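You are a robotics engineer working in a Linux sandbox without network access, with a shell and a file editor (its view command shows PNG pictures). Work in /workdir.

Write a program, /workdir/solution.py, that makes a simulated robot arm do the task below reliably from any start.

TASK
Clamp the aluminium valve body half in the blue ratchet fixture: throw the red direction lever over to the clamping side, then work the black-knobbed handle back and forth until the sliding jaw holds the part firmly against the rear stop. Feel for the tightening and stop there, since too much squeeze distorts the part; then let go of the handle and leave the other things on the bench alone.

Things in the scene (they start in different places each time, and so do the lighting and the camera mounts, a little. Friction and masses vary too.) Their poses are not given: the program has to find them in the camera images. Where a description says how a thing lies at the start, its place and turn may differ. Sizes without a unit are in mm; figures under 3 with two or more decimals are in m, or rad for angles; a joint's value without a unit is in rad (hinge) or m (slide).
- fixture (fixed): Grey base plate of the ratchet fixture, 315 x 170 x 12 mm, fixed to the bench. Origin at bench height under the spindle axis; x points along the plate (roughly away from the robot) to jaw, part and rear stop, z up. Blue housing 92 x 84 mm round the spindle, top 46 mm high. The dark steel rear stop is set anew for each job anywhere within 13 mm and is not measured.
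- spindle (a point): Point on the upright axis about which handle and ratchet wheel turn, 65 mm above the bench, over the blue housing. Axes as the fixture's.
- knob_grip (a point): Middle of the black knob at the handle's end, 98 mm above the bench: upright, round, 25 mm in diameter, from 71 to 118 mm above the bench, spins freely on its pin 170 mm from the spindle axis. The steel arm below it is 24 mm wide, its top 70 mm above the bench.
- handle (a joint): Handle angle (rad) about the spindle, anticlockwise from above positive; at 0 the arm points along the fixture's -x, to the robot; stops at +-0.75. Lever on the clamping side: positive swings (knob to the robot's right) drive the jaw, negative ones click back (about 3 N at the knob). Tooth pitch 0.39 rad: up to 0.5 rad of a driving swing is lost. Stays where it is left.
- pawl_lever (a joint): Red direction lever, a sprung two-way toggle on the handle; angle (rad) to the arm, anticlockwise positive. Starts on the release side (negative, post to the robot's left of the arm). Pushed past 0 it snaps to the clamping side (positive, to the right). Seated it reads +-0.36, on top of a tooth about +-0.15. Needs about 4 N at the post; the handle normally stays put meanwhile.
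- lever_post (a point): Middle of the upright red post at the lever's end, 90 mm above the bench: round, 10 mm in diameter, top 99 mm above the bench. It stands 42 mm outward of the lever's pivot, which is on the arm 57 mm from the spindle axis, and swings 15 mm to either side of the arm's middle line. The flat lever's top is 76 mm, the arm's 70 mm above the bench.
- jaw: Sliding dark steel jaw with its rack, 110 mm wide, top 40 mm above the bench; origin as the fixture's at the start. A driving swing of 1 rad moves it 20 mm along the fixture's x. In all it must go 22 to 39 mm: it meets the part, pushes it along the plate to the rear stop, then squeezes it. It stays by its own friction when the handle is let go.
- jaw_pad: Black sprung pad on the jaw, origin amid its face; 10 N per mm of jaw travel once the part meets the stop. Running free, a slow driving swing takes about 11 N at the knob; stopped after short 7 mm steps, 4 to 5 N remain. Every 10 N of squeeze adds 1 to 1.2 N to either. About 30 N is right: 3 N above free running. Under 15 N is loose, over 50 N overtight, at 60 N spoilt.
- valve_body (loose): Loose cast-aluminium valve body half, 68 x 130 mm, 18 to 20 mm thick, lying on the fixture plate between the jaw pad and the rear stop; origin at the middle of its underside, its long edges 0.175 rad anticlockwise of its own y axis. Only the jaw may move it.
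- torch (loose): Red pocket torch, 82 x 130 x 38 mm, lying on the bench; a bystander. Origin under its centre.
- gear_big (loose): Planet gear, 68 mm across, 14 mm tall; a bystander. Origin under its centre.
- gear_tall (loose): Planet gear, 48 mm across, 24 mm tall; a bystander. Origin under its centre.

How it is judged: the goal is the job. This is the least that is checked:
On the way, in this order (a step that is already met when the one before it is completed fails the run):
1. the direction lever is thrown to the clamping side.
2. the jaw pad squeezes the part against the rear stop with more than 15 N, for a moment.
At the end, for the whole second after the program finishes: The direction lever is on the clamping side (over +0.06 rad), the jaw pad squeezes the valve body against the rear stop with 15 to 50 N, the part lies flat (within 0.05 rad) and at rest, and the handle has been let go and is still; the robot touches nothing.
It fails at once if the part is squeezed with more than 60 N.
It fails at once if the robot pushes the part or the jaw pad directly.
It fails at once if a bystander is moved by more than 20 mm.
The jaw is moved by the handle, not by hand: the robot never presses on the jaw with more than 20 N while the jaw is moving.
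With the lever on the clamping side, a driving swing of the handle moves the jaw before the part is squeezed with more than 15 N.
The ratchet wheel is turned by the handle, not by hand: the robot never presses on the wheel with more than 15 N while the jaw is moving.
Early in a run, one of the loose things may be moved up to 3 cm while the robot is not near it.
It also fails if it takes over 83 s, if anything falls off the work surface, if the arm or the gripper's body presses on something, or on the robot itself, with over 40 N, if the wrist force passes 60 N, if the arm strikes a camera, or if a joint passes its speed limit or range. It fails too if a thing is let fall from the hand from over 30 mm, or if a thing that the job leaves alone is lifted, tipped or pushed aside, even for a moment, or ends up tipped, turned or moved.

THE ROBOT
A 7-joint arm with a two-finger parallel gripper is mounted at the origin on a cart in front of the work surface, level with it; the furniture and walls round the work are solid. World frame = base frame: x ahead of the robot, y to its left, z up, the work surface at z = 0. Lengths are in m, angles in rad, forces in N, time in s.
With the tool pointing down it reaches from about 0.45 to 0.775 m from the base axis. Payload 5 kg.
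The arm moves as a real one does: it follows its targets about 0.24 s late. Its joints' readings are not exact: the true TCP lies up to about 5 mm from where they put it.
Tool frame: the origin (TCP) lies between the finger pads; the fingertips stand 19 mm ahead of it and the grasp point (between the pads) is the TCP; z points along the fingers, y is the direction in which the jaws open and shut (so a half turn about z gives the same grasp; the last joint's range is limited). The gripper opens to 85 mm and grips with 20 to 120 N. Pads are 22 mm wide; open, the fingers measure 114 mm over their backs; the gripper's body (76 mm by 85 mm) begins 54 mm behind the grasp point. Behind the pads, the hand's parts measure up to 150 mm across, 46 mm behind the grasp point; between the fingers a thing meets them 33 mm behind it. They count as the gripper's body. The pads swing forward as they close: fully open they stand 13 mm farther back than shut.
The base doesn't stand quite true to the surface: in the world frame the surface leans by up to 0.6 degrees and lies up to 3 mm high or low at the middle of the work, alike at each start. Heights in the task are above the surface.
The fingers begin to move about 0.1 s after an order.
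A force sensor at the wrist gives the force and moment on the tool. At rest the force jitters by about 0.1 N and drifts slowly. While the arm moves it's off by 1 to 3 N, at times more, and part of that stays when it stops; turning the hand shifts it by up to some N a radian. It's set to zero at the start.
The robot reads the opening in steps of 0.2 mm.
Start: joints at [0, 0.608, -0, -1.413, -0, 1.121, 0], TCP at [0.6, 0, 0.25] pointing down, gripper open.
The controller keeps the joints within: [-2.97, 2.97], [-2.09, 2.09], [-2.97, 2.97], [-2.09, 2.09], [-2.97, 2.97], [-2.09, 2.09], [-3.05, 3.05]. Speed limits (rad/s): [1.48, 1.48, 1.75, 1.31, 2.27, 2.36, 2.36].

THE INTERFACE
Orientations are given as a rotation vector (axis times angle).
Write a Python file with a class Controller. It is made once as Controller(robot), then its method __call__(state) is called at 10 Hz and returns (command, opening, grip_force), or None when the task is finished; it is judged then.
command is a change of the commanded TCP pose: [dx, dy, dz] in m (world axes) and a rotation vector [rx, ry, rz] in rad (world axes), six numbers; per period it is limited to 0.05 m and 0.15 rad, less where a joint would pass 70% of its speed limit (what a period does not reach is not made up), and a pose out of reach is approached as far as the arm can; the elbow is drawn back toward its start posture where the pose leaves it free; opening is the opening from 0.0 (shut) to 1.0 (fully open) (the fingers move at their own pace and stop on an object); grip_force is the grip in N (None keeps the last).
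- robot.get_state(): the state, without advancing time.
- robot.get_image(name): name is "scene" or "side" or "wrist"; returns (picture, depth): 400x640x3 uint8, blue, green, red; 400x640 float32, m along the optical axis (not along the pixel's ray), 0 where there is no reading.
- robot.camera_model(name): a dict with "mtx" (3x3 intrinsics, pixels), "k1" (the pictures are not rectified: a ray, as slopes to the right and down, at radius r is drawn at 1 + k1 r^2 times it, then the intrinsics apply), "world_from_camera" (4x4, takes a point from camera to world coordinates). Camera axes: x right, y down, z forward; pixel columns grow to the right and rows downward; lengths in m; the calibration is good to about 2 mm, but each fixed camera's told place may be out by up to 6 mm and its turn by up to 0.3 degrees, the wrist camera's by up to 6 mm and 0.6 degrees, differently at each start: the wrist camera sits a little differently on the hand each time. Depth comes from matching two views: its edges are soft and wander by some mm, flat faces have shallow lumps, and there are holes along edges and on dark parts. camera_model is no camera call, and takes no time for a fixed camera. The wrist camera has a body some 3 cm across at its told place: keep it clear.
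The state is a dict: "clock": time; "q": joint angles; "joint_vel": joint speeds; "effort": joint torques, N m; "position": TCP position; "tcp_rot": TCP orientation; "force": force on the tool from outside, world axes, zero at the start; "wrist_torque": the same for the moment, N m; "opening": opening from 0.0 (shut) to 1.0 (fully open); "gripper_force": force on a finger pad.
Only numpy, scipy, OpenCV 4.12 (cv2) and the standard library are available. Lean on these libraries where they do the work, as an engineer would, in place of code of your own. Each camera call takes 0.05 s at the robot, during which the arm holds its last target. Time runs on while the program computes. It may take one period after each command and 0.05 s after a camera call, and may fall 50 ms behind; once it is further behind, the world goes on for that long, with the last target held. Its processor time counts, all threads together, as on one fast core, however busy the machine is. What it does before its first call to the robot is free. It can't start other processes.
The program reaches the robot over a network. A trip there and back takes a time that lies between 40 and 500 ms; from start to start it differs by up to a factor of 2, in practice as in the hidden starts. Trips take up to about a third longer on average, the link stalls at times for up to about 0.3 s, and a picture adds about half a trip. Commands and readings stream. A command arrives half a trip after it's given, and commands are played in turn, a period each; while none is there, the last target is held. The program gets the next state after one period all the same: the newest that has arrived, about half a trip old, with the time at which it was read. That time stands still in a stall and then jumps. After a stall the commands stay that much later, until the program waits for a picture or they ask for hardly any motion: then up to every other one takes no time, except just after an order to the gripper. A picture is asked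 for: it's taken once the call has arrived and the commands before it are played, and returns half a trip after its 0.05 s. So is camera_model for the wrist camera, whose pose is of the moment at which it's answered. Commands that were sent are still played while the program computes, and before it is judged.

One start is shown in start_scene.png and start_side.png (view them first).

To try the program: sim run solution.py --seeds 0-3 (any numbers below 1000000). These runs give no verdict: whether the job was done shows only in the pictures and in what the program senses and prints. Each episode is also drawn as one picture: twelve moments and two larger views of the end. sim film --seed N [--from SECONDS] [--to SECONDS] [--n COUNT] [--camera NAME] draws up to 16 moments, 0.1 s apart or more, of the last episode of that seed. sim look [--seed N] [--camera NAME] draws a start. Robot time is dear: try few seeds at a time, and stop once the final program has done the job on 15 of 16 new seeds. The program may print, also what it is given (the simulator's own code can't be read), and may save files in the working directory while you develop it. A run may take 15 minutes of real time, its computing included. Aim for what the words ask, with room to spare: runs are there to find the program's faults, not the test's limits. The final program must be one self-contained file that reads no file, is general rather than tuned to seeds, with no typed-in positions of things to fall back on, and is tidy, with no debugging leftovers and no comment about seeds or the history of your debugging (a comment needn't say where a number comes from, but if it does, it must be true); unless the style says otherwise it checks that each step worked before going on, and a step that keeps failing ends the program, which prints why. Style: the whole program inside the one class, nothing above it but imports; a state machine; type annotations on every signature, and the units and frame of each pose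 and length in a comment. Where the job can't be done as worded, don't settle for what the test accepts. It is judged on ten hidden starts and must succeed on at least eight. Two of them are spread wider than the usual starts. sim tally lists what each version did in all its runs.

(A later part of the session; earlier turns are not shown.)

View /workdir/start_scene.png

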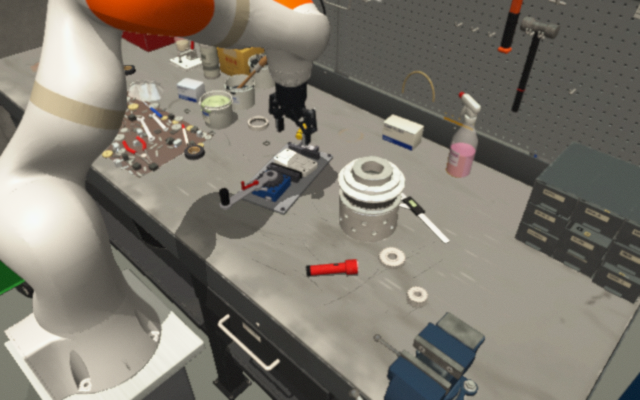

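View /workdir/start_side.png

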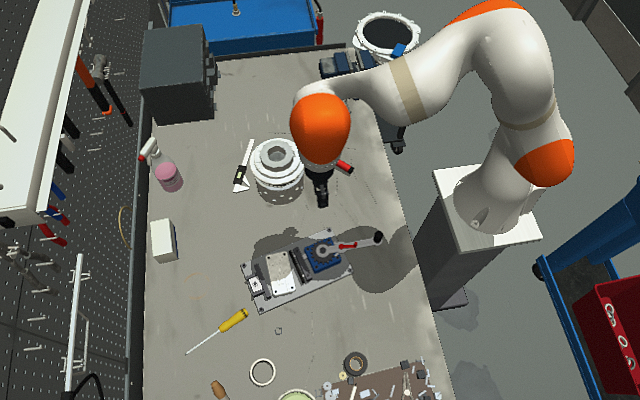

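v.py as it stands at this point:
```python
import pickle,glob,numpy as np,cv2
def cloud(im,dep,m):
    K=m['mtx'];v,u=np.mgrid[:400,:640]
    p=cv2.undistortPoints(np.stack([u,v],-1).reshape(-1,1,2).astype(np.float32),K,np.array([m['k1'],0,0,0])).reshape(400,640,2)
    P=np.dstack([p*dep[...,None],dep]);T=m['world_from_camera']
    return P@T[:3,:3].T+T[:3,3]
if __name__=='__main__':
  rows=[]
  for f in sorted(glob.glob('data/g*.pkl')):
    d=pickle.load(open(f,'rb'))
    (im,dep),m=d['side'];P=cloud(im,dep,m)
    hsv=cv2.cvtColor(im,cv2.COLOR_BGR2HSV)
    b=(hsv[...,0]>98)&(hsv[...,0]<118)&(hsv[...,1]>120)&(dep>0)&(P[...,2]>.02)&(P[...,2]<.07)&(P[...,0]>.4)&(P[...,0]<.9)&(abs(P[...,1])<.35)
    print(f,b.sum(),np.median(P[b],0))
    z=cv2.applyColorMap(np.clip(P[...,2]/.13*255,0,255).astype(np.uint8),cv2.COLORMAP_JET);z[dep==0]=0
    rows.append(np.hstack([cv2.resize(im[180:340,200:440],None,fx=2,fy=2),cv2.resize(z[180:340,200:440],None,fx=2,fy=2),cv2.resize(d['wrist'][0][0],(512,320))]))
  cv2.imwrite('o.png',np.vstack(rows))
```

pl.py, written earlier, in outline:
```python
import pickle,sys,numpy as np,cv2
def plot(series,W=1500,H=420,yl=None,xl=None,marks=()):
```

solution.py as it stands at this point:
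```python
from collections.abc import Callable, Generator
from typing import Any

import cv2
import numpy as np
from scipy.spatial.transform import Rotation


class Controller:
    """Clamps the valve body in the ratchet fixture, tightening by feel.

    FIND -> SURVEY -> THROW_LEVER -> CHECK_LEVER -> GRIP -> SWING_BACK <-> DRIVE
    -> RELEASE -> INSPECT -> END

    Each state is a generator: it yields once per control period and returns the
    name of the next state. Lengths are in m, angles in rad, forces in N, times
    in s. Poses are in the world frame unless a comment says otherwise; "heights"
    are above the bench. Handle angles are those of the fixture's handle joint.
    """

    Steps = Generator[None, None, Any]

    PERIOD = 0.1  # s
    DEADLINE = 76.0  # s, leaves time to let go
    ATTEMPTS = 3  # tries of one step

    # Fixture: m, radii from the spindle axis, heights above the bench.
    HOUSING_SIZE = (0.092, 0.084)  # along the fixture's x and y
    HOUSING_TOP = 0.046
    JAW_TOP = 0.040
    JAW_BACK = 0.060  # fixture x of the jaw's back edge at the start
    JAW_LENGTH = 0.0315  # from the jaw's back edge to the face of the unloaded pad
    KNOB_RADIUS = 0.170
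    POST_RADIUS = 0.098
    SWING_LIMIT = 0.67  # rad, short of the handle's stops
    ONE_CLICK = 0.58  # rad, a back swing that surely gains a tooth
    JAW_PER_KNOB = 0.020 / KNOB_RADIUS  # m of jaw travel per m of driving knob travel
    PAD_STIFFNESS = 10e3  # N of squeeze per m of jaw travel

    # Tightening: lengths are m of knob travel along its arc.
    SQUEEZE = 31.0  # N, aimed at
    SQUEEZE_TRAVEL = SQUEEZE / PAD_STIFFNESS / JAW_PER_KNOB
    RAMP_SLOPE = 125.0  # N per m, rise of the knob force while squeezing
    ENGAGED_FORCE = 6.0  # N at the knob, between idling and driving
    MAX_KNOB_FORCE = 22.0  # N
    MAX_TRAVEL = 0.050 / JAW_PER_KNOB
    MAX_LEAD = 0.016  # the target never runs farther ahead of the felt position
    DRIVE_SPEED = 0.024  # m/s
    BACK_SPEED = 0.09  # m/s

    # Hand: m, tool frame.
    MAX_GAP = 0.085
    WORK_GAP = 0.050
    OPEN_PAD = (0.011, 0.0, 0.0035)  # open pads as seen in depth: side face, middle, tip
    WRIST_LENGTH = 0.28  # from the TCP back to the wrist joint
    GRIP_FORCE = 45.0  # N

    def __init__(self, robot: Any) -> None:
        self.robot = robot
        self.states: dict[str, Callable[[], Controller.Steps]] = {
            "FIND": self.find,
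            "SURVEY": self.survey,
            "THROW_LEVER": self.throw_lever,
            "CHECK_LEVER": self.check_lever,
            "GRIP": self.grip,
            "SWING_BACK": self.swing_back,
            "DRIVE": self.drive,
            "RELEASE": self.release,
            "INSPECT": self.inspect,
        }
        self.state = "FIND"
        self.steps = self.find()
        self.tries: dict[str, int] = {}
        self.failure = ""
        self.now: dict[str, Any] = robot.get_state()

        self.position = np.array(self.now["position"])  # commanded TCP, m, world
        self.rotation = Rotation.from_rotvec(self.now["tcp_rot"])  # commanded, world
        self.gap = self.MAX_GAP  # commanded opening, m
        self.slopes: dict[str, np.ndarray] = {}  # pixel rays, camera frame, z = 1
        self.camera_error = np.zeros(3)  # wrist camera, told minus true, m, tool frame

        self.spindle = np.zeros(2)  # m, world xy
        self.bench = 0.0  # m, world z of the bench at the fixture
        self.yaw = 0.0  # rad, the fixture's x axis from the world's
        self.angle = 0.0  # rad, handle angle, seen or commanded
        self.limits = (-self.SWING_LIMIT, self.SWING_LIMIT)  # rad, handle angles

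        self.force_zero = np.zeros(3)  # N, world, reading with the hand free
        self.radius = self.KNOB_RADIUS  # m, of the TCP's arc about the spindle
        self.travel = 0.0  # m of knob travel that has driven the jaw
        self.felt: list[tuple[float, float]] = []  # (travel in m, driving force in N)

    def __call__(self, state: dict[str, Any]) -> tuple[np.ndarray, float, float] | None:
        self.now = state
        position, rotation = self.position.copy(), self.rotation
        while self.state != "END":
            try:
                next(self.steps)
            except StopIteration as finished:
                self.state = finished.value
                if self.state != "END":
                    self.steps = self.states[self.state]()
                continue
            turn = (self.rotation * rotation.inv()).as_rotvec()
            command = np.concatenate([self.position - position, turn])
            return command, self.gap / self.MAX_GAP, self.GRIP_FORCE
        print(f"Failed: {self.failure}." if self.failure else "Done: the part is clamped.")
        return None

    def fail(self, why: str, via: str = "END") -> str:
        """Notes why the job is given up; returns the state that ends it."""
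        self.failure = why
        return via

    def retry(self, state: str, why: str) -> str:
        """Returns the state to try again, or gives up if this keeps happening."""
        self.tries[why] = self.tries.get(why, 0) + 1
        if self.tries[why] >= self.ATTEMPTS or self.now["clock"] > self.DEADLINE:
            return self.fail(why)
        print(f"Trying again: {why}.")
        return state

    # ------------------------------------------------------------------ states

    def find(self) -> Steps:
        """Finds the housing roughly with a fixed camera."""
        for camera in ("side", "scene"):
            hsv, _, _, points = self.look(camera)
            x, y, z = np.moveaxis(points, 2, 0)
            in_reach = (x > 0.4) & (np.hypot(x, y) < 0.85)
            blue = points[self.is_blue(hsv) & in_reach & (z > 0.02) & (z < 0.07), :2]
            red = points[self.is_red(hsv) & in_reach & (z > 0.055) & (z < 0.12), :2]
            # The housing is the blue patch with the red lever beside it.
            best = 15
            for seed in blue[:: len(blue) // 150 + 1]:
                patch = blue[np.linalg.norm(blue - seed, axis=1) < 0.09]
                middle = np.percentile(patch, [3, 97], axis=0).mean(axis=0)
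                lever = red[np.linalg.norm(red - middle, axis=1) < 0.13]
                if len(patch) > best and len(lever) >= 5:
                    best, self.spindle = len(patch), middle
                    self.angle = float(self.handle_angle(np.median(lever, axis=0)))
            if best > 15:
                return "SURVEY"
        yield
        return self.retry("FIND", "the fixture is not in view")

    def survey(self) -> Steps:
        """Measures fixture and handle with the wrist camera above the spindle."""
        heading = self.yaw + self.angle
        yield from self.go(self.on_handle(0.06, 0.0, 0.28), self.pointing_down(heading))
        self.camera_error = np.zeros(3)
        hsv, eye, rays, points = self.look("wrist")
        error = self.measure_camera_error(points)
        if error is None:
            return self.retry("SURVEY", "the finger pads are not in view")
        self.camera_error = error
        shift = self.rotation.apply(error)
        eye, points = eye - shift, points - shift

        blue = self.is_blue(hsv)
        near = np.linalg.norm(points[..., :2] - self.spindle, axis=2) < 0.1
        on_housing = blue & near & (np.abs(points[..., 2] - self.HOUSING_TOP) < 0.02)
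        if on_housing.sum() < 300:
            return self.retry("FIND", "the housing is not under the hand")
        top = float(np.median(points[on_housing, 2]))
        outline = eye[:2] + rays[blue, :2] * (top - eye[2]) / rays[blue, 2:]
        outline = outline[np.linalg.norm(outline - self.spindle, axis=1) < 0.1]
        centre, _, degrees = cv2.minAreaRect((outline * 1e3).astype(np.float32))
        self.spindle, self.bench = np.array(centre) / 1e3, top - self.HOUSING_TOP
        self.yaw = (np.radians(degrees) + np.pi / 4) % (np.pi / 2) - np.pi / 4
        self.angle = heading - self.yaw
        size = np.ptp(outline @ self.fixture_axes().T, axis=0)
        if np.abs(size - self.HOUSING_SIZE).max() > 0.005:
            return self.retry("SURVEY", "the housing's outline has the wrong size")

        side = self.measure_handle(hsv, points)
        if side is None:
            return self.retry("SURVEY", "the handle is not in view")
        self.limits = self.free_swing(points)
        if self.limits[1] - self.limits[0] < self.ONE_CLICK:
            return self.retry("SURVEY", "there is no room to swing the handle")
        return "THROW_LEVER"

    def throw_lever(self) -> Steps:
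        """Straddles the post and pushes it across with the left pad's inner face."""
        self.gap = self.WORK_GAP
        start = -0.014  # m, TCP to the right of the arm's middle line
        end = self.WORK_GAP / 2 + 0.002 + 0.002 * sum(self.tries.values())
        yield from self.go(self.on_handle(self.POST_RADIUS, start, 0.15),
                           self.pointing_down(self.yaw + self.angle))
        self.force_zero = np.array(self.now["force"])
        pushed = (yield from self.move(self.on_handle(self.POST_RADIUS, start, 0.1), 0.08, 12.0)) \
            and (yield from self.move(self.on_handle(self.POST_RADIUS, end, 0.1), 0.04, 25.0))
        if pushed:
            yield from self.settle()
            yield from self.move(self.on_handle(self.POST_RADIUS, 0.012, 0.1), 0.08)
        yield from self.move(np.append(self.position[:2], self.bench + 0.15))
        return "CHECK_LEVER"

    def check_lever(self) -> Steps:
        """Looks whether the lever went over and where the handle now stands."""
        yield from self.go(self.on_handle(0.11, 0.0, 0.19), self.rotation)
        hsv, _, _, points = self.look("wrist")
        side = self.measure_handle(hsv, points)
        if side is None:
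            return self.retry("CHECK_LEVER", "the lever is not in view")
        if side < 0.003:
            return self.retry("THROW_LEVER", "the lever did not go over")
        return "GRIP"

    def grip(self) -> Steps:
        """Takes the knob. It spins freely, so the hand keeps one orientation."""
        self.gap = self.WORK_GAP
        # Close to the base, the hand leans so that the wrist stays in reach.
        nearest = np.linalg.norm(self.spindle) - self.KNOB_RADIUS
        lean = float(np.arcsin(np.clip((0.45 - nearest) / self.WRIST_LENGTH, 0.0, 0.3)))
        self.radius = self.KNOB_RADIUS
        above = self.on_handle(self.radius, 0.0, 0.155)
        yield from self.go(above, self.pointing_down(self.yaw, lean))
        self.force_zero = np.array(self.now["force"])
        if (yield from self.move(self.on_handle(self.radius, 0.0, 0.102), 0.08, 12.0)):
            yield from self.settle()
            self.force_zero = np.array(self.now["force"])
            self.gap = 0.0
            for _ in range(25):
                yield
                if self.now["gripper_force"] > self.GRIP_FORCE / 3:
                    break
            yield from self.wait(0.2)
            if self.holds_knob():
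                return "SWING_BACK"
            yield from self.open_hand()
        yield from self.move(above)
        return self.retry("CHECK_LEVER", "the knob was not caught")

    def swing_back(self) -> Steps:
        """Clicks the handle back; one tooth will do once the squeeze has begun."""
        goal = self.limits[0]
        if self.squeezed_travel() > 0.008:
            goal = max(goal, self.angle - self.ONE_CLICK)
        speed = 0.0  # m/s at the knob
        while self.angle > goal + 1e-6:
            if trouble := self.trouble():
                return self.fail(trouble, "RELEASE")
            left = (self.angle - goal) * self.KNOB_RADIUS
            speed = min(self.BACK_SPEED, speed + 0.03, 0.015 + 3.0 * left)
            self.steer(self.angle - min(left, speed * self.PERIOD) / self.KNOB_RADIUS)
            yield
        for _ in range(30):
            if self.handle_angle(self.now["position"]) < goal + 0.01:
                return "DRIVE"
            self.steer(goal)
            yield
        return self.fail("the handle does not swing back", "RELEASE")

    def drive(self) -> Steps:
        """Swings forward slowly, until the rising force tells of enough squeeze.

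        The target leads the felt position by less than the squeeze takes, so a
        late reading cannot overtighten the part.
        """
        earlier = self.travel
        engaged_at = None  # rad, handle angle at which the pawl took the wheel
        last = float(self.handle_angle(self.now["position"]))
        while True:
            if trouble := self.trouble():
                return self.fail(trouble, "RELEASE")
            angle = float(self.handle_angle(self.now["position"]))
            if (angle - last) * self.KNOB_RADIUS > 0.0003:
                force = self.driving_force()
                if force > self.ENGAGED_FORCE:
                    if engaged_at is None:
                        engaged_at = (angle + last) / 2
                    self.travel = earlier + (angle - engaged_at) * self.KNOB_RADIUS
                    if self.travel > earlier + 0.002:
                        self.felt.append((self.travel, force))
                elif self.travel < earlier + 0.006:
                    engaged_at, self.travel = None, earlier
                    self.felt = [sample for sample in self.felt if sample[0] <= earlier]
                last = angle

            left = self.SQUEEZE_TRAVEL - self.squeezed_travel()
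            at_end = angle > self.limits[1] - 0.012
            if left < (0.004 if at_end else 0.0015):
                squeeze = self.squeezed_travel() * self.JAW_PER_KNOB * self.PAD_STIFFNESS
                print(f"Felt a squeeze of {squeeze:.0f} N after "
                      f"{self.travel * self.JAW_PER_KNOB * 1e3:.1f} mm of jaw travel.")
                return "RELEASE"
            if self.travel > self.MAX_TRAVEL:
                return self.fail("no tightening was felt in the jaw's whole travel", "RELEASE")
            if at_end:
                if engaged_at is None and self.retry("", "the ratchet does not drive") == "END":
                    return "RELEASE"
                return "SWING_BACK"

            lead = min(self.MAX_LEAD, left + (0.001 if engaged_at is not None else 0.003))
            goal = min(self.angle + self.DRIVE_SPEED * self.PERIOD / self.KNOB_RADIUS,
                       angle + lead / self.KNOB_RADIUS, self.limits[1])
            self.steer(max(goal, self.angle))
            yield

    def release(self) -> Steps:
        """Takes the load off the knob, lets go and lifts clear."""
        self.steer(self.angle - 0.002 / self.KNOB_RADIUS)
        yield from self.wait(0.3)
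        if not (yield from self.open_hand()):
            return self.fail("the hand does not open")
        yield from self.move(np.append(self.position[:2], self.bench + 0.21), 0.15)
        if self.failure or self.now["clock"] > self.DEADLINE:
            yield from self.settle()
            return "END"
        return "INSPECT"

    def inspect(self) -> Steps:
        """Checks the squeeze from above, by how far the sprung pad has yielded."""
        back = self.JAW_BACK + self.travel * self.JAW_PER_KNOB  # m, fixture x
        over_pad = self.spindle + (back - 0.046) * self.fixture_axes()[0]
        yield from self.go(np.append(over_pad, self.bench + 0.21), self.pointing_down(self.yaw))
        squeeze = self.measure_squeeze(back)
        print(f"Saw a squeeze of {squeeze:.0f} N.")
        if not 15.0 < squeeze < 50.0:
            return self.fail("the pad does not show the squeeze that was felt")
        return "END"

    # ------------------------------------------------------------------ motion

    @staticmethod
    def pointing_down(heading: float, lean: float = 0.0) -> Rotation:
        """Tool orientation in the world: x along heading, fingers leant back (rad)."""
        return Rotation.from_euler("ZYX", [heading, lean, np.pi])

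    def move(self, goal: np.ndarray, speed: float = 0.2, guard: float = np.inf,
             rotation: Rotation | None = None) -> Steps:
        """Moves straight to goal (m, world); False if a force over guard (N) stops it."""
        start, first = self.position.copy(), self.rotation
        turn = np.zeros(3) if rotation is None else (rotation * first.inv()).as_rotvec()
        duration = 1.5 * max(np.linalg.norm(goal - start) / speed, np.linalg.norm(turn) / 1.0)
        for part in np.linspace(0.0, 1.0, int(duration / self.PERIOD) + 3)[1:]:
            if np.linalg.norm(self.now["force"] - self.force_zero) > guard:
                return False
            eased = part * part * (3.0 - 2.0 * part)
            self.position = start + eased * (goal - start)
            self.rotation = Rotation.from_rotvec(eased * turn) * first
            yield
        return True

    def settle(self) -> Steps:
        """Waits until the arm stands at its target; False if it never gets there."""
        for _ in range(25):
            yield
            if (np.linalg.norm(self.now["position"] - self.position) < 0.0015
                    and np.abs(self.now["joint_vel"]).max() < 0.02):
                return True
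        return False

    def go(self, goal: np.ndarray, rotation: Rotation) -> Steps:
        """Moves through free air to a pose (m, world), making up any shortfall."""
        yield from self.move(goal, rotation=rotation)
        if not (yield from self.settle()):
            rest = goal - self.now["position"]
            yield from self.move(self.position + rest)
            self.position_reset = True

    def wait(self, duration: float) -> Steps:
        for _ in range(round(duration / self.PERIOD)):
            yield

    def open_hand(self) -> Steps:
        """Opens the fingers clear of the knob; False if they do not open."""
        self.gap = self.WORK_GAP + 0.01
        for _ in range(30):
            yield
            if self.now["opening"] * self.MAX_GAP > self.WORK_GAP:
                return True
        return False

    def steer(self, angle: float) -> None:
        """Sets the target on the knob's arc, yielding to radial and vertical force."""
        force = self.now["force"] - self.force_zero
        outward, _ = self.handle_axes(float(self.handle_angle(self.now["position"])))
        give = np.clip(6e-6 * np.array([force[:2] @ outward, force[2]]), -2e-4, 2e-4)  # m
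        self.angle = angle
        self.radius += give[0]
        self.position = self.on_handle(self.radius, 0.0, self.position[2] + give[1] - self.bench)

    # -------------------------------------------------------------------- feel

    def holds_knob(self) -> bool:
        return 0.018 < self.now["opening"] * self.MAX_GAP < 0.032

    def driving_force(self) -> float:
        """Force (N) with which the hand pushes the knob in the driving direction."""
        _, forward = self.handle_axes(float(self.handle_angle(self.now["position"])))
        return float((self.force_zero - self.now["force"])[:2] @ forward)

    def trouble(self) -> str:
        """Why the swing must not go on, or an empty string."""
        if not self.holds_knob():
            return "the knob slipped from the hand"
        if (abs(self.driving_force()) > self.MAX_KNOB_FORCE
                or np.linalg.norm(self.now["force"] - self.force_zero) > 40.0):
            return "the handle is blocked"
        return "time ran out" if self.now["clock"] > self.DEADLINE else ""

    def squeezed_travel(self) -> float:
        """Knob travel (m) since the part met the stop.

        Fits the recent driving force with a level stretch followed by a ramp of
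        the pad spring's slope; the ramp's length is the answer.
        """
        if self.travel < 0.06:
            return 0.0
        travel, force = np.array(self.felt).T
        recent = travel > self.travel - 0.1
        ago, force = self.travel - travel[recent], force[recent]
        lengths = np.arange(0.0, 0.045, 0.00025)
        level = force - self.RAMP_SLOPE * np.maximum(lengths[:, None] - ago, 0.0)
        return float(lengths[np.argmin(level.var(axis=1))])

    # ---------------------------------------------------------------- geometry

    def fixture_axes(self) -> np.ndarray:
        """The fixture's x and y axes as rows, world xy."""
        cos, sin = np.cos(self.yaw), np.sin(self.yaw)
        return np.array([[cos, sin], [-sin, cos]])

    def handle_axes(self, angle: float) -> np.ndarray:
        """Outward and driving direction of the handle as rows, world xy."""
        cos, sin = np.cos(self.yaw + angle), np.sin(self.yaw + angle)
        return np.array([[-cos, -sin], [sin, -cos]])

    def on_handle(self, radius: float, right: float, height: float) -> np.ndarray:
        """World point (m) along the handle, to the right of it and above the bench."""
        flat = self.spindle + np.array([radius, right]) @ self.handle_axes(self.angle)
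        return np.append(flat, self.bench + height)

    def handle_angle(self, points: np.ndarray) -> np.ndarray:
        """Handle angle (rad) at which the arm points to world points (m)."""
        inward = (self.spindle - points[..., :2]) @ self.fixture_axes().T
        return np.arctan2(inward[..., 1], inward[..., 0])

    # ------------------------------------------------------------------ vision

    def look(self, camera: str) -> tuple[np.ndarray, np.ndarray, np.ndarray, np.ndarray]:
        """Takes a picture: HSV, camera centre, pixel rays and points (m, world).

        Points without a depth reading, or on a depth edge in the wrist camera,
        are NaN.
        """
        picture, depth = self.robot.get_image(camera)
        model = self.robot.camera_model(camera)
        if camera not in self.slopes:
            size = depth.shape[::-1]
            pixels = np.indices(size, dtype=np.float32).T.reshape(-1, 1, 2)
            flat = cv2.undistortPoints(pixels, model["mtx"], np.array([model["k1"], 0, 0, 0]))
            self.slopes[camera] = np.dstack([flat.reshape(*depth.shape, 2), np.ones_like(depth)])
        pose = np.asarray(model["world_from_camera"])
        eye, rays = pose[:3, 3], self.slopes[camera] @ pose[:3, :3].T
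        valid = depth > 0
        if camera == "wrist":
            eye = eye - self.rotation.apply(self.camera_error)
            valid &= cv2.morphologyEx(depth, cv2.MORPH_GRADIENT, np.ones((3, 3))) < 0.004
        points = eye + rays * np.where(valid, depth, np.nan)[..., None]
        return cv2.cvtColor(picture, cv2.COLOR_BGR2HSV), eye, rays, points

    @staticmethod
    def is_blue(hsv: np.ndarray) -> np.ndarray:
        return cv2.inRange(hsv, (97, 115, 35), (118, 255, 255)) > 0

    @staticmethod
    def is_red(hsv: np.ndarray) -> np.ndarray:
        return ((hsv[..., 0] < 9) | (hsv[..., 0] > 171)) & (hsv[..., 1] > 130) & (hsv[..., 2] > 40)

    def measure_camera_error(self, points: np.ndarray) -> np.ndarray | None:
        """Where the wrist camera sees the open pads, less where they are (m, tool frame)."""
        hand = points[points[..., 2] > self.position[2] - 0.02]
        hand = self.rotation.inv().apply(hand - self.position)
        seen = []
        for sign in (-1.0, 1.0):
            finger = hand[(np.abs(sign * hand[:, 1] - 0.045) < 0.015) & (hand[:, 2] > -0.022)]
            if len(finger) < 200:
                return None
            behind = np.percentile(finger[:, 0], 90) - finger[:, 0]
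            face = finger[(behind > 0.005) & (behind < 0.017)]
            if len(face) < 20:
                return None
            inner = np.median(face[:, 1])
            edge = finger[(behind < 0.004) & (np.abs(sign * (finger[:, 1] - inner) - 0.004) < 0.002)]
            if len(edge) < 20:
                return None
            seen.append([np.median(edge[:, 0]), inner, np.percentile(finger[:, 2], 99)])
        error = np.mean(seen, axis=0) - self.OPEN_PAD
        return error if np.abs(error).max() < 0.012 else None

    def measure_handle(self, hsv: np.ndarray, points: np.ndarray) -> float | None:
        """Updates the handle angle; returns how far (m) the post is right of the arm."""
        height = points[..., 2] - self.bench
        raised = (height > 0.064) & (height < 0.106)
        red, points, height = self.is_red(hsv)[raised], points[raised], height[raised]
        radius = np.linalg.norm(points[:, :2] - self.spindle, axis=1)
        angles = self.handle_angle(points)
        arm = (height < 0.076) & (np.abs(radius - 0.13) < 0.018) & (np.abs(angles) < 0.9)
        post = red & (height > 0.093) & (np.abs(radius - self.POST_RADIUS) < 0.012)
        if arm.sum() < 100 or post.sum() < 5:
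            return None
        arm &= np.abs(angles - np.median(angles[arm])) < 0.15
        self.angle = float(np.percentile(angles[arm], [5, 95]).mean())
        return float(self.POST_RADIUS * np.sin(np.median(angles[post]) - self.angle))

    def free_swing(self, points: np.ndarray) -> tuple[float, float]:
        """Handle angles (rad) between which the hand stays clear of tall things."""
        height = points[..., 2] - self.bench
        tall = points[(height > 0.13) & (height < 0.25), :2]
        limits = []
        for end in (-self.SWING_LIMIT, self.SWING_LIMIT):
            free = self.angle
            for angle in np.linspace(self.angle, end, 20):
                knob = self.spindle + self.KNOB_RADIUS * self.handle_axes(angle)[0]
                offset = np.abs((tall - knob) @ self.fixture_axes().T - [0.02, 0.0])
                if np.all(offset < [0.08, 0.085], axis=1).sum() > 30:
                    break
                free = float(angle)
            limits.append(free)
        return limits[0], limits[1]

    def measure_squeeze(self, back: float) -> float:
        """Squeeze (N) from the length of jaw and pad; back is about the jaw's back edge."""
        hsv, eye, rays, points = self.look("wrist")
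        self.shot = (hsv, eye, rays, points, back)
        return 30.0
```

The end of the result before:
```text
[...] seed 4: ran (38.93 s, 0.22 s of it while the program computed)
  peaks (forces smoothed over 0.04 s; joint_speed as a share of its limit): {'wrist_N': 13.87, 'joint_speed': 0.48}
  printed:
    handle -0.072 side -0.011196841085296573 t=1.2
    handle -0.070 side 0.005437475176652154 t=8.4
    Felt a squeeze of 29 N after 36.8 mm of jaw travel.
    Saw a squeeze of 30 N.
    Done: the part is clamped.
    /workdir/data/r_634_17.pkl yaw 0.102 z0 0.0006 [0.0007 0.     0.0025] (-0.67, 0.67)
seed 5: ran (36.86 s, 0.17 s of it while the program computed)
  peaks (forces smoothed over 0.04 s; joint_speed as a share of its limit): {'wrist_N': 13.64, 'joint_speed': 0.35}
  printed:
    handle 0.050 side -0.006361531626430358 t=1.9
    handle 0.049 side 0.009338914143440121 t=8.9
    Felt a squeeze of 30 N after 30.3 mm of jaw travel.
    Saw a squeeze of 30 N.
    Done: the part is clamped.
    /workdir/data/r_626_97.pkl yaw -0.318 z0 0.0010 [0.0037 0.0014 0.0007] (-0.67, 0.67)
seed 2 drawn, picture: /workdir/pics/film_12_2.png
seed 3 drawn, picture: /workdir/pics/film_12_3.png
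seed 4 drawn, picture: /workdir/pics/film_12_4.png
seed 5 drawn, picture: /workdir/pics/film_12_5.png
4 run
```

```bash
cd /workdir; cat > v6.py <<'E'
from v import *
from pl import plot
import sys
from scipy.spatial.transform import Rotation as R
rows=[];S=[];FS=[]
for f in sys.argv[1:]:
    d=pickle.load(open(f,'rb'));g=d['geo']
    _,_,im,dep,m,st=d['pics'][-1];T=m['world_from_camera'].copy();T[:3,3]-=R.from_rotvec(st['tcp_rot']).apply(g['e'])
    fx=np.array([np.cos(g['fy']),np.sin(g['fy']),0]);fy=np.array([-fx[1],fx[0],0]);back=.06+g['travel']*2/17
    xs=np.arange(-.015,.045,.0002);ys=np.arange(-.065,.065,.0002)
    W=np.r_[g['c'],g['z0']+.04]+(back+xs[None,:,None])*fx+ys[:,None,None]*fy
    C=(W-T[:3,3])@T[:3,:3];uv=(C/C[...,2:])@m['mtx'].T
    print((T[:2,3]-g['c'])@fx[:2]-back)
    r=cv2.remap(im,uv[...,0].astype('f'),uv[...,1].astype('f'),cv2.INTER_LINEAR);rows.append(r)
    h=cv2.remap((cloud(im,dep,dict(m,world_from_camera=T))[...,2]-g['z0']).astype('f'),uv[...,0].astype('f'),uv[...,1].astype('f'),cv2.INTER_NEAREST)
    S+=[(xs*1000,np.median(r[200:450].mean(2),0)),(xs*1000,np.clip(np.median(h[200:450],0)*4000,0,250))]
    a=np.array(g['felt']);FS.append((a[:,0]*1000,a[:,1]))
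w=np.hstack(rows);W=w.shape[1]
cv2.imwrite('o.png',np.vstack([w,plot(S,W=W),plot(FS,W=W)]))
E
python3 v6.py data/r_*.pkl; python3 - <<'E'
import subprocess,shutil
subprocess.run('cp o.png o3.png; python3 pl.py data/r_626_97.pkl',shell=True)
E
```

View /workdir/o3.png

View /workdir/o.png

View /workdir/o2.png

```text
0.02848286328692108
0.033103381448100225
0.024632296435533566
0.02766584720640765
```

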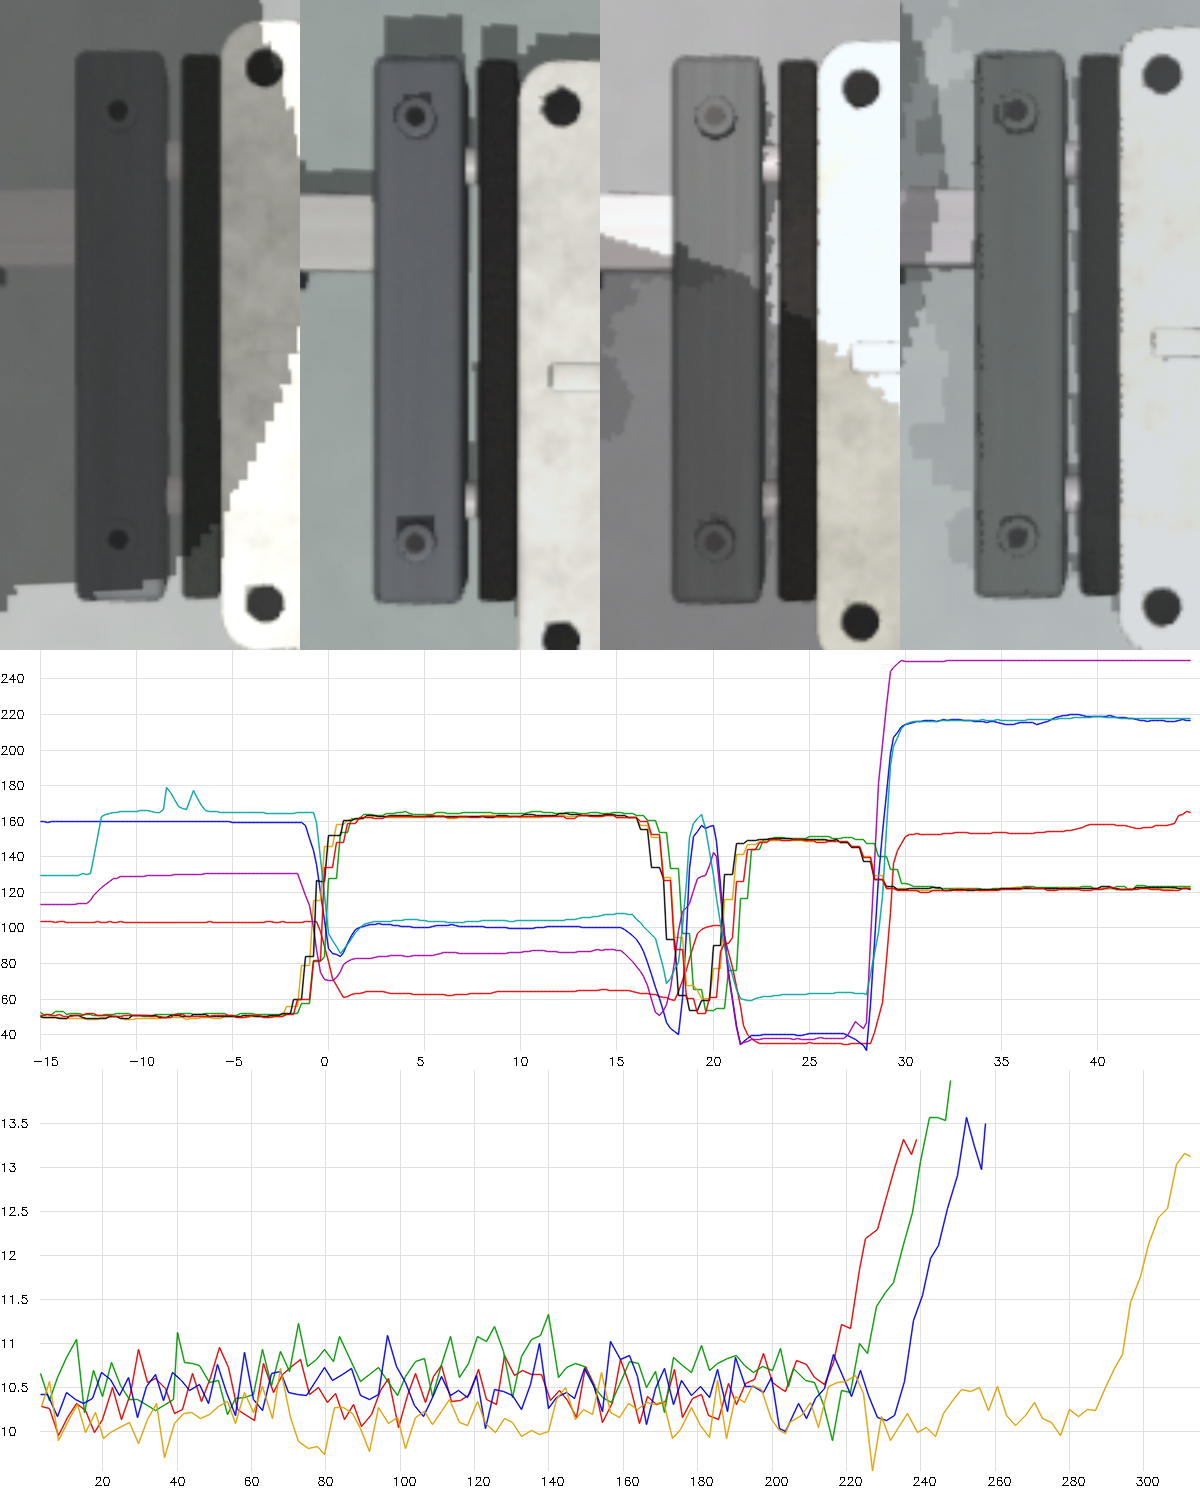

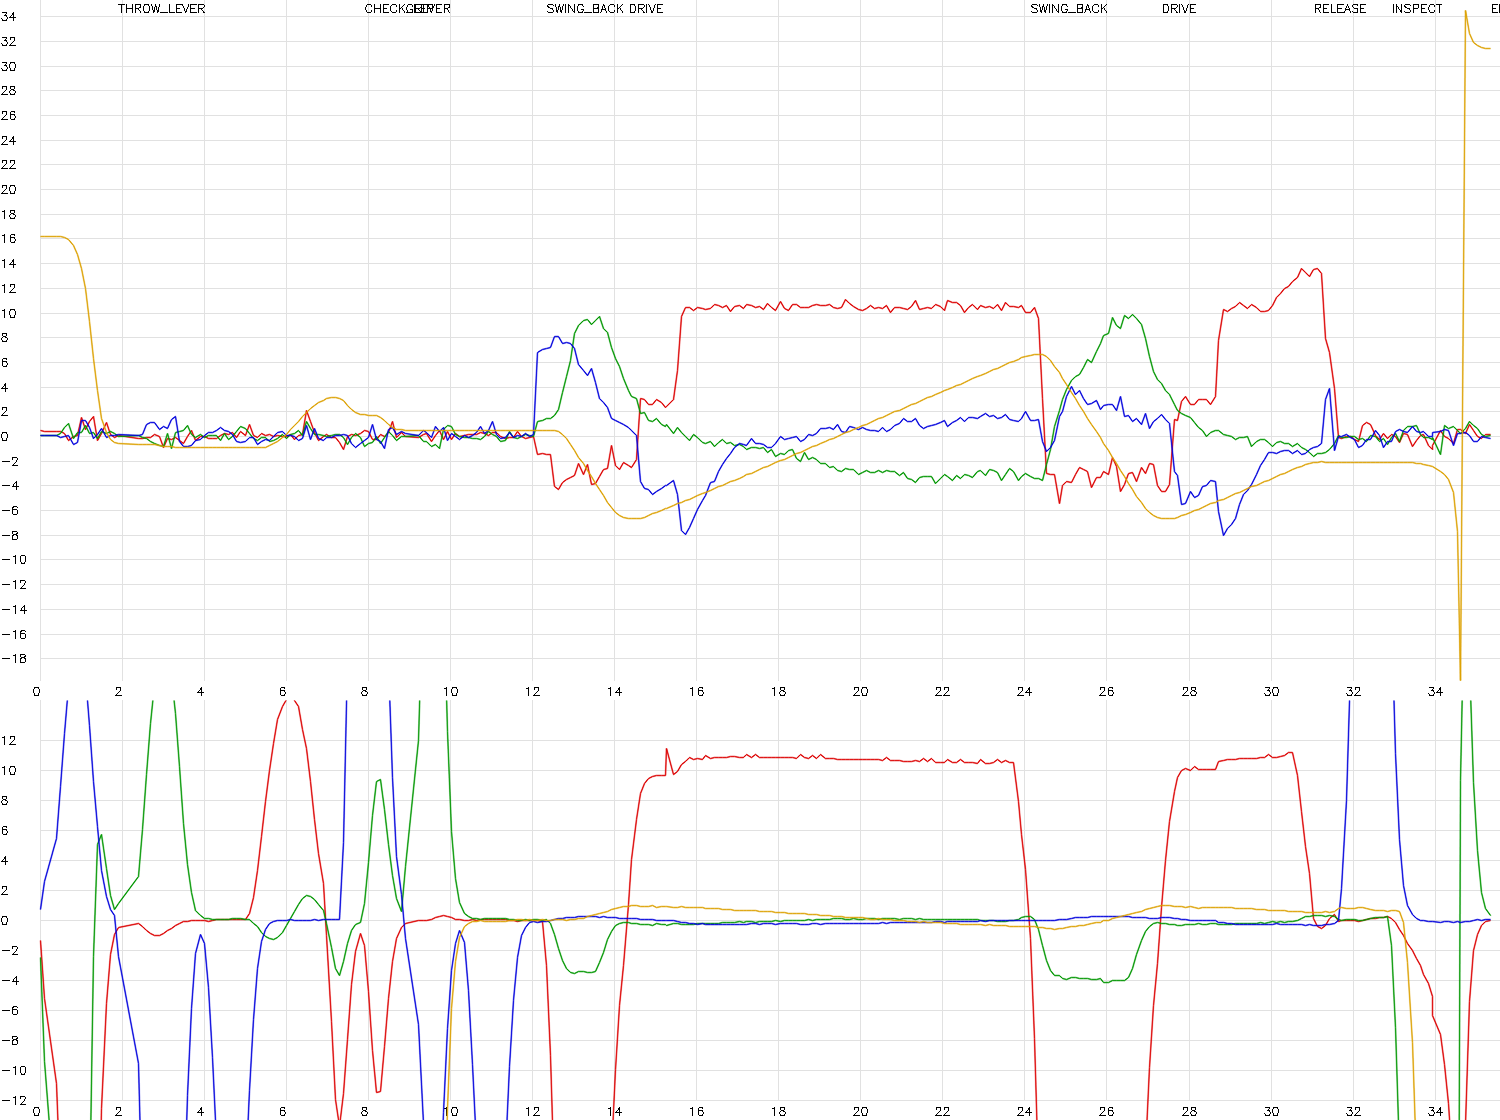

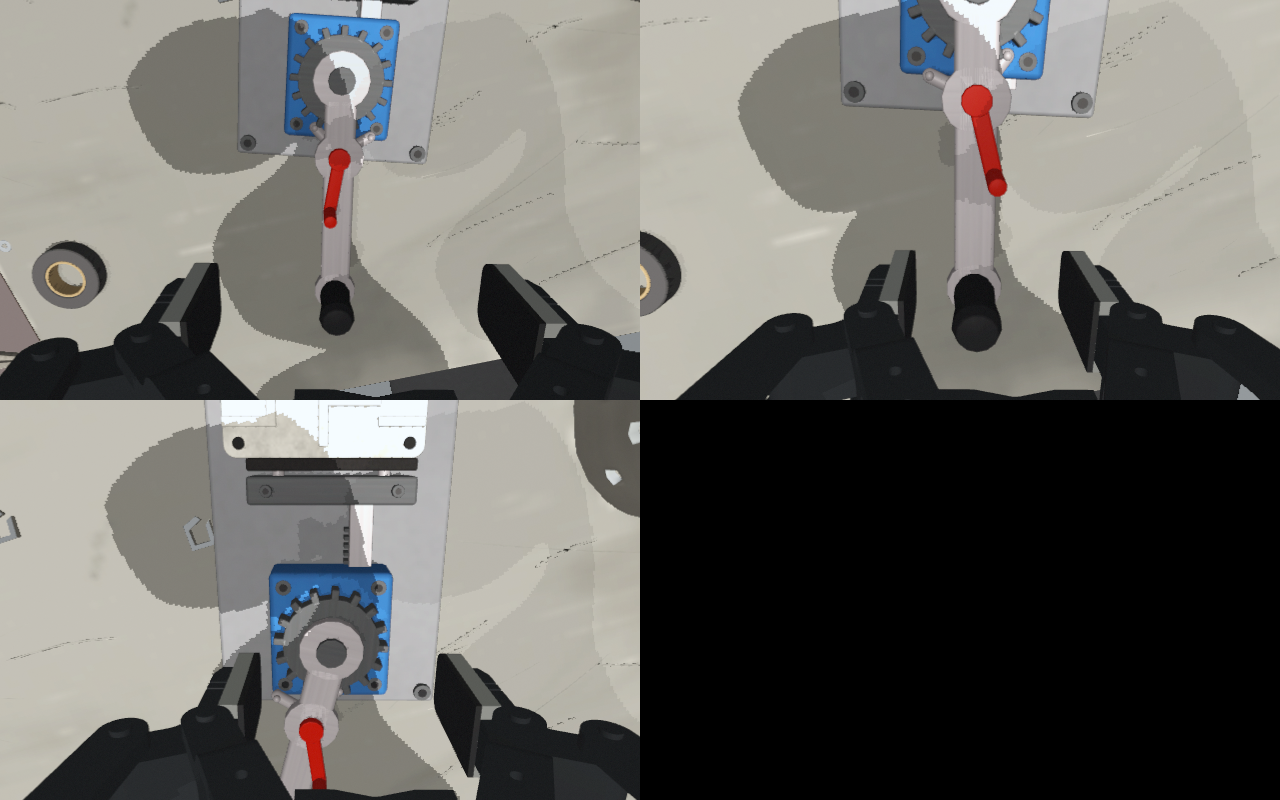

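```bash
cd /workdir; cat > ed.py <<'E'
s=open('solution.py').read()
def rep(a,b):
    global s
    assert s.count(a)==1,(s.count(a),a);s=s.replace(a,b)
def between(a,b,new):
    global s
    i=s.index(a);j=s.index(b,i) if b else len(s);s=s[:i]+new+s[j:]
rep("JAW_LENGTH = 0.0315 ","JAW_LENGTH = 0.032 ")
rep("self.tries: dict[str, int] = {}","self.retries: dict[str, int] = {}")
rep("""        self.gap = self.MAX_GAP  #""","""        self.sent = (self.position, self.rotation)  # the robot's target so far, world
        self.gap = self.MAX_GAP  #""")
rep("        position, rotation = self.position.copy(), self.rotation\n        while","        while")
rep("""                continue
            turn""","""                continue
            (position, rotation), self.sent = self.sent, (self.position, self.rotation)
            turn""")
between("    def retry(","    # ------------------------------------------------------------------ states",'''    def retry(self, state: str, why: str, via: str = "END") -> str:
        """Returns the state to try again, or gives up if this keeps happening."""
        self.retries[state] = self.retries.get(state, 0) + 1
        if self.retries[state] >= self.ATTEMPTS or self.now["clock"] > self.DEADLINE:
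            return self.fail(why, via)
        print(f"Trying again: {why}.")
        return state

''')
rep("""        yield from self.go(self.on_handle(0.06, 0.0, 0.28), self.pointing_down(heading))
""","""        if not (yield from self.go(self.on_handle(0.06, 0.0, 0.28), self.pointing_down(heading))):
            return self.retry("FIND", "the arm does not get above the fixture")
""")
rep("""        blue = self.is_blue(hsv)
        near""","""        blue = binary_opening(self.is_blue(hsv))
        near""")
rep("from scipy.spatial","from scipy.ndimage import binary_opening\nfrom scipy.spatial")
rep("""        side = self.measure_handle(hsv, points)
        if side is None:
            return self.retry("SURVEY\"""","""        if self.measure_handle(hsv, points) is None:
            return self.retry("SURVEY\"""")
between("        start = -0.014","    def grip(",'''        start = -0.014  # m, TCP to the right of the arm's middle line
        end = self.WORK_GAP / 2 + 0.002 + 0.003 * self.retries.get("THROW_LEVER", 0)
        above = self.on_handle(self.POST_RADIUS, start, 0.15)
        if not (yield from self.go(above, self.pointing_down(self.yaw + self.angle))):
            return self.retry("THROW_LEVER", "the arm does not get above the lever")
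        self.force_zero = np.array(self.now["force"])
        if (yield from self.move(self.on_handle(self.POST_RADIUS, start, 0.1), 0.08, 12.0)):
            yield from self.move(self.on_handle(self.POST_RADIUS, end, 0.1), 0.04, 25.0)
            yield from self.settle()
            yield from self.move(self.on_handle(self.POST_RADIUS, 0.012, 0.1), 0.08)
        yield from self.move(np.append(self.position[:2], self.bench + 0.15))
        return "CHECK_LEVER"

    def check_lever(self) -> Steps:
        """Looks whether the lever went over and where the handle now stands."""
        above = self.on_handle(0.11, 0.0, 0.19)
        if not (yield from self.go(above, self.pointing_down(self.yaw + self.angle))):
            return self.retry("CHECK_LEVER", "the arm does not get above the lever")
        hsv, _, _, points = self.look("wrist")
        side = self.measure_handle(hsv, points)
        if side is None:
            return self.retry("CHECK_LEVER", "the lever is not in view")
        if side < 0.002:
            return self.retry("THROW_LEVER", "the lever did not go over")
        return "GRIP"

''')
rep("""        yield from self.go(above, self.pointing_down(self.yaw, lean))
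""","""        if not (yield from self.go(above, self.pointing_down(self.yaw, lean))):
            return self.retry("GRIP", "the arm does not get above the knob")
""")
rep("""            if at_end:
                if engaged_at is None and self.retry("", "the ratchet does not drive") == "END":
                    return "RELEASE"
                return""","""            if at_end and engaged_at is None:
                return self.retry("SWING_BACK", "the ratchet does not drive", "RELEASE")
            if at_end:
                return""")
rep("""        over_pad = self.spindle + (back - 0.046) * self.fixture_axes()[0]
        yield from self.go(np.append(over_pad, self.bench + 0.21), self.pointing_down(self.yaw))
        squeeze = self.measure_squeeze(back)
        print(f"Saw a squeeze of {squeeze:.0f} N.")
        if not 15.0 < squeeze < 50.0:
            return self.fail("the pad does not show the squeeze that was felt")
""","""        flat = self.spindle + (back - 0.046) * self.fixture_axes()[0]  # camera over the pad
        above = np.append(flat, self.bench + 0.21)
        if not (yield from self.go(above, self.pointing_down(self.yaw))):
            return self.retry("INSPECT", "the arm does not get above the jaw")
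        squeeze = self.measure_squeeze(back)
        print(f"Saw a squeeze of {squeeze:.0f} N.")
        if not 15.0 < squeeze < 50.0:
            return self.retry("INSPECT", "the pad does not show the squeeze that was felt")
""")
between("    def go(","    def wait(",'''    def go(self, goal: np.ndarray, rotation: Rotation) -> Steps:
        """Moves through free air to a pose (m, world); False if the arm falls short."""
        yield from self.move(goal, rotation=rotation)
        if (yield from self.settle()):
            return True
        # The robot drops what it cannot reach, so count on from where it stands.
        self.position = np.array(self.now["position"])
        self.rotation = Rotation.from_rotvec(self.now["tcp_rot"])
        self.sent = (self.position, self.rotation)
        return False

''')
rep("""    def wait(self, duration: float) -> Steps:
""","""    def wait(self, duration: float) -> Steps:
        \"\"\"Holds the target for duration (s).\"\"\"
""")
rep('''        """Moves straight to goal (m, world); False if a force over guard (N) stops it."""
        start, first = self.position.copy(), self.rotation''','''        """Moves straight to goal (m, world) at speed (m/s), turning to rotation (world).

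        Returns False if a force over guard (N) stops it.
        """
        start, first = self.position, self.rotation''')
rep("np.linalg.norm(turn) / 1.0)","np.linalg.norm(turn) / self.TURN_SPEED)")
rep("        duration = 1.5 * max(np.linalg.norm(goal - start) / speed, np.linalg.norm(turn) / self.TURN_SPEED)","        duration = 1.5 * max(np.linalg.norm(goal - start) / speed,\n                             np.linalg.norm(turn) / self.TURN_SPEED)")
rep("    GRIP_FORCE = 45.0  # N\n","    GRIP_FORCE = 45.0  # N\n    TURN_SPEED = 1.0  # rad/s\n")
between("    def measure_squeeze(",None,'''    def measure_squeeze(self, back: float) -> float:
        """Squeeze (N) from the length of jaw and pad, whose edges run along picture rows.

        back is where the jaw's back edge is expected (m, fixture x).
        """
        hsv, eye, rays, _ = self.look("wrist")
        flat = eye[:2] + rays[..., :2] * (self.bench + self.JAW_TOP - eye[2]) / rays[..., 2:]
        along, across = np.moveaxis((flat - self.spindle) @ self.fixture_axes().T, 2, 0)
        columns = np.abs(across[len(across) // 4]) < 0.025
        row_x = along[:, columns].mean(axis=1)
        rise = -np.diff(np.median(hsv[:, columns, 2], axis=1))  # brightness, toward +x
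        step_x = (row_x[:-1] + row_x[1:]) / 2

        def edge(expected: float, steps: np.ndarray) -> float:
            """Fixture x (m) of the strongest step within 5 mm of the expected one."""
            steps = np.where(np.abs(step_x - expected) < 0.005, np.maximum(steps, 0.0), 0.0)
            peak = np.abs(step_x - step_x[np.argmax(steps)]) < 0.001
            return float(np.average(step_x[peak], weights=steps[peak] + 1e-6))

        jaw = edge(back, -rise)
        face = edge(jaw + self.JAW_LENGTH - 0.003, rise)
        return (self.JAW_LENGTH - (face - jaw)) * self.PAD_STIFFNESS
''')
open('solution.py','w').write(s)
E
python3 ed.py; cat > off.py <<'E'
import pickle,glob,numpy as np,sys
from solution import Controller,Rotation
for f in sys.argv[1:]:
    d=pickle.load(open(f,'rb'));g=d['geo'];p=d['pics'][-1]
    class Rb:
        def get_state(s):return p[5]
        def get_image(s,n):return p[2],p[3]
        def camera_model(s,n):return p[4]
    c=Controller(Rb());c.spindle=g['c'];c.yaw=g['fy'];c.bench=g['z0'];c.camera_error=g['e'] if 'e' in g else -c.rotation.inv().apply(g['off'])
    print(f,c.measure_squeeze(.06+g.get('travel',.28)*2/17))
E
python3 off.py data/r_*.pkl data/e_583_170.pkl
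cat solution.py devtail.py > dev.py
cat dev.py - > dev2.py <<'E'
_B2=Controller
class Controller(_B2):
    WRIST_LENGTH=0.05
    def free_swing(s,p): return (-.67,.36)
    def grip(s):
        pd=s.pointing_down;s.pointing_down=lambda h,l=None:pd(h,.2 if l is not None else 0.)
        return (yield from super().grip())
E
sim run dev.py --seeds 0-1; sim run dev2.py --seeds 3-3
```

```text
data/r_610_79.pkl 29.213676746325245
data/r_611_133.pkl 29.58335039860621
data/r_626_97.pkl 26.971112697486006
data/r_634_17.pkl 29.481962141666013
data/e_583_170.pkl 29.611121521211093
seed 0: ran (37.88 s, 0.16 s of it while the program computed)
  peaks (forces smoothed over 0.04 s; joint_speed as a share of its limit): {'wrist_N': 13.65, 'joint_speed': 0.42}
  printed:
    handle 0.209 side -0.015035761848913589 t=1.2
    handle 0.212 side 0.008786755311712559 t=8.0
    Felt a squeeze of 31 N after 32.7 mm of jaw travel.
    Saw a squeeze of 27 N.
    Done: the part is clamped.
    /workdir/data/r_607_12.pkl yaw 0.024 z0 0.0006 [-0.0035  0.0019 -0.0036] (-0.67, 0.67)
seed 1: ran (38.08 s, 0.21 s of it while the program computed)
  peaks (forces smoothed over 0.04 s; joint_speed as a share of its limit): {'wrist_N': 13.78, 'joint_speed': 0.39}
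  printed:
    handle -0.137 side -0.015050635953226714 t=2.4
    handle -0.102 side 0.00588736288864732 t=9.4
    Felt a squeeze of 30 N after 32.6 mm of jaw travel.
    Saw a squeeze of 21 N.
    Done: the part is clamped.
    /workdir/data/r_583_170.pkl yaw -0.039 z0 0.0004 [-0.0028 -0.0041 -0.0021] (-0.67, 0.67)
seed 0 drawn, picture: /workdir/pics/film_14_0.png
seed 1 drawn, picture: /workdir/pics/film_14_1.png
2 run
seed 3: ran (36.21 s, 0.2 s of it while the program computed)
  peaks (forces smoothed over 0.04 s; joint_speed as a share of its limit): {'wrist_N': 13.68, 'joint_speed': 0.36}
  printed:
    handle 0.185 side -0.01559218140365608 t=1.4
    handle 0.192 side 0.014819070374693176 t=8.4
    Felt a squeeze of 29 N after 28.2 mm of jaw travel.
    Saw a squeeze of 29 N.
    Done: the part is clamped.
    /workdir/data/r_610_79.pkl yaw 0.048 z0 -0.0000 [-0.0002  0.0002 -0.0034] (-0.67, 0.36)
seed 3 drawn, picture: /workdir/pics/film_15_3.png
1 run
```

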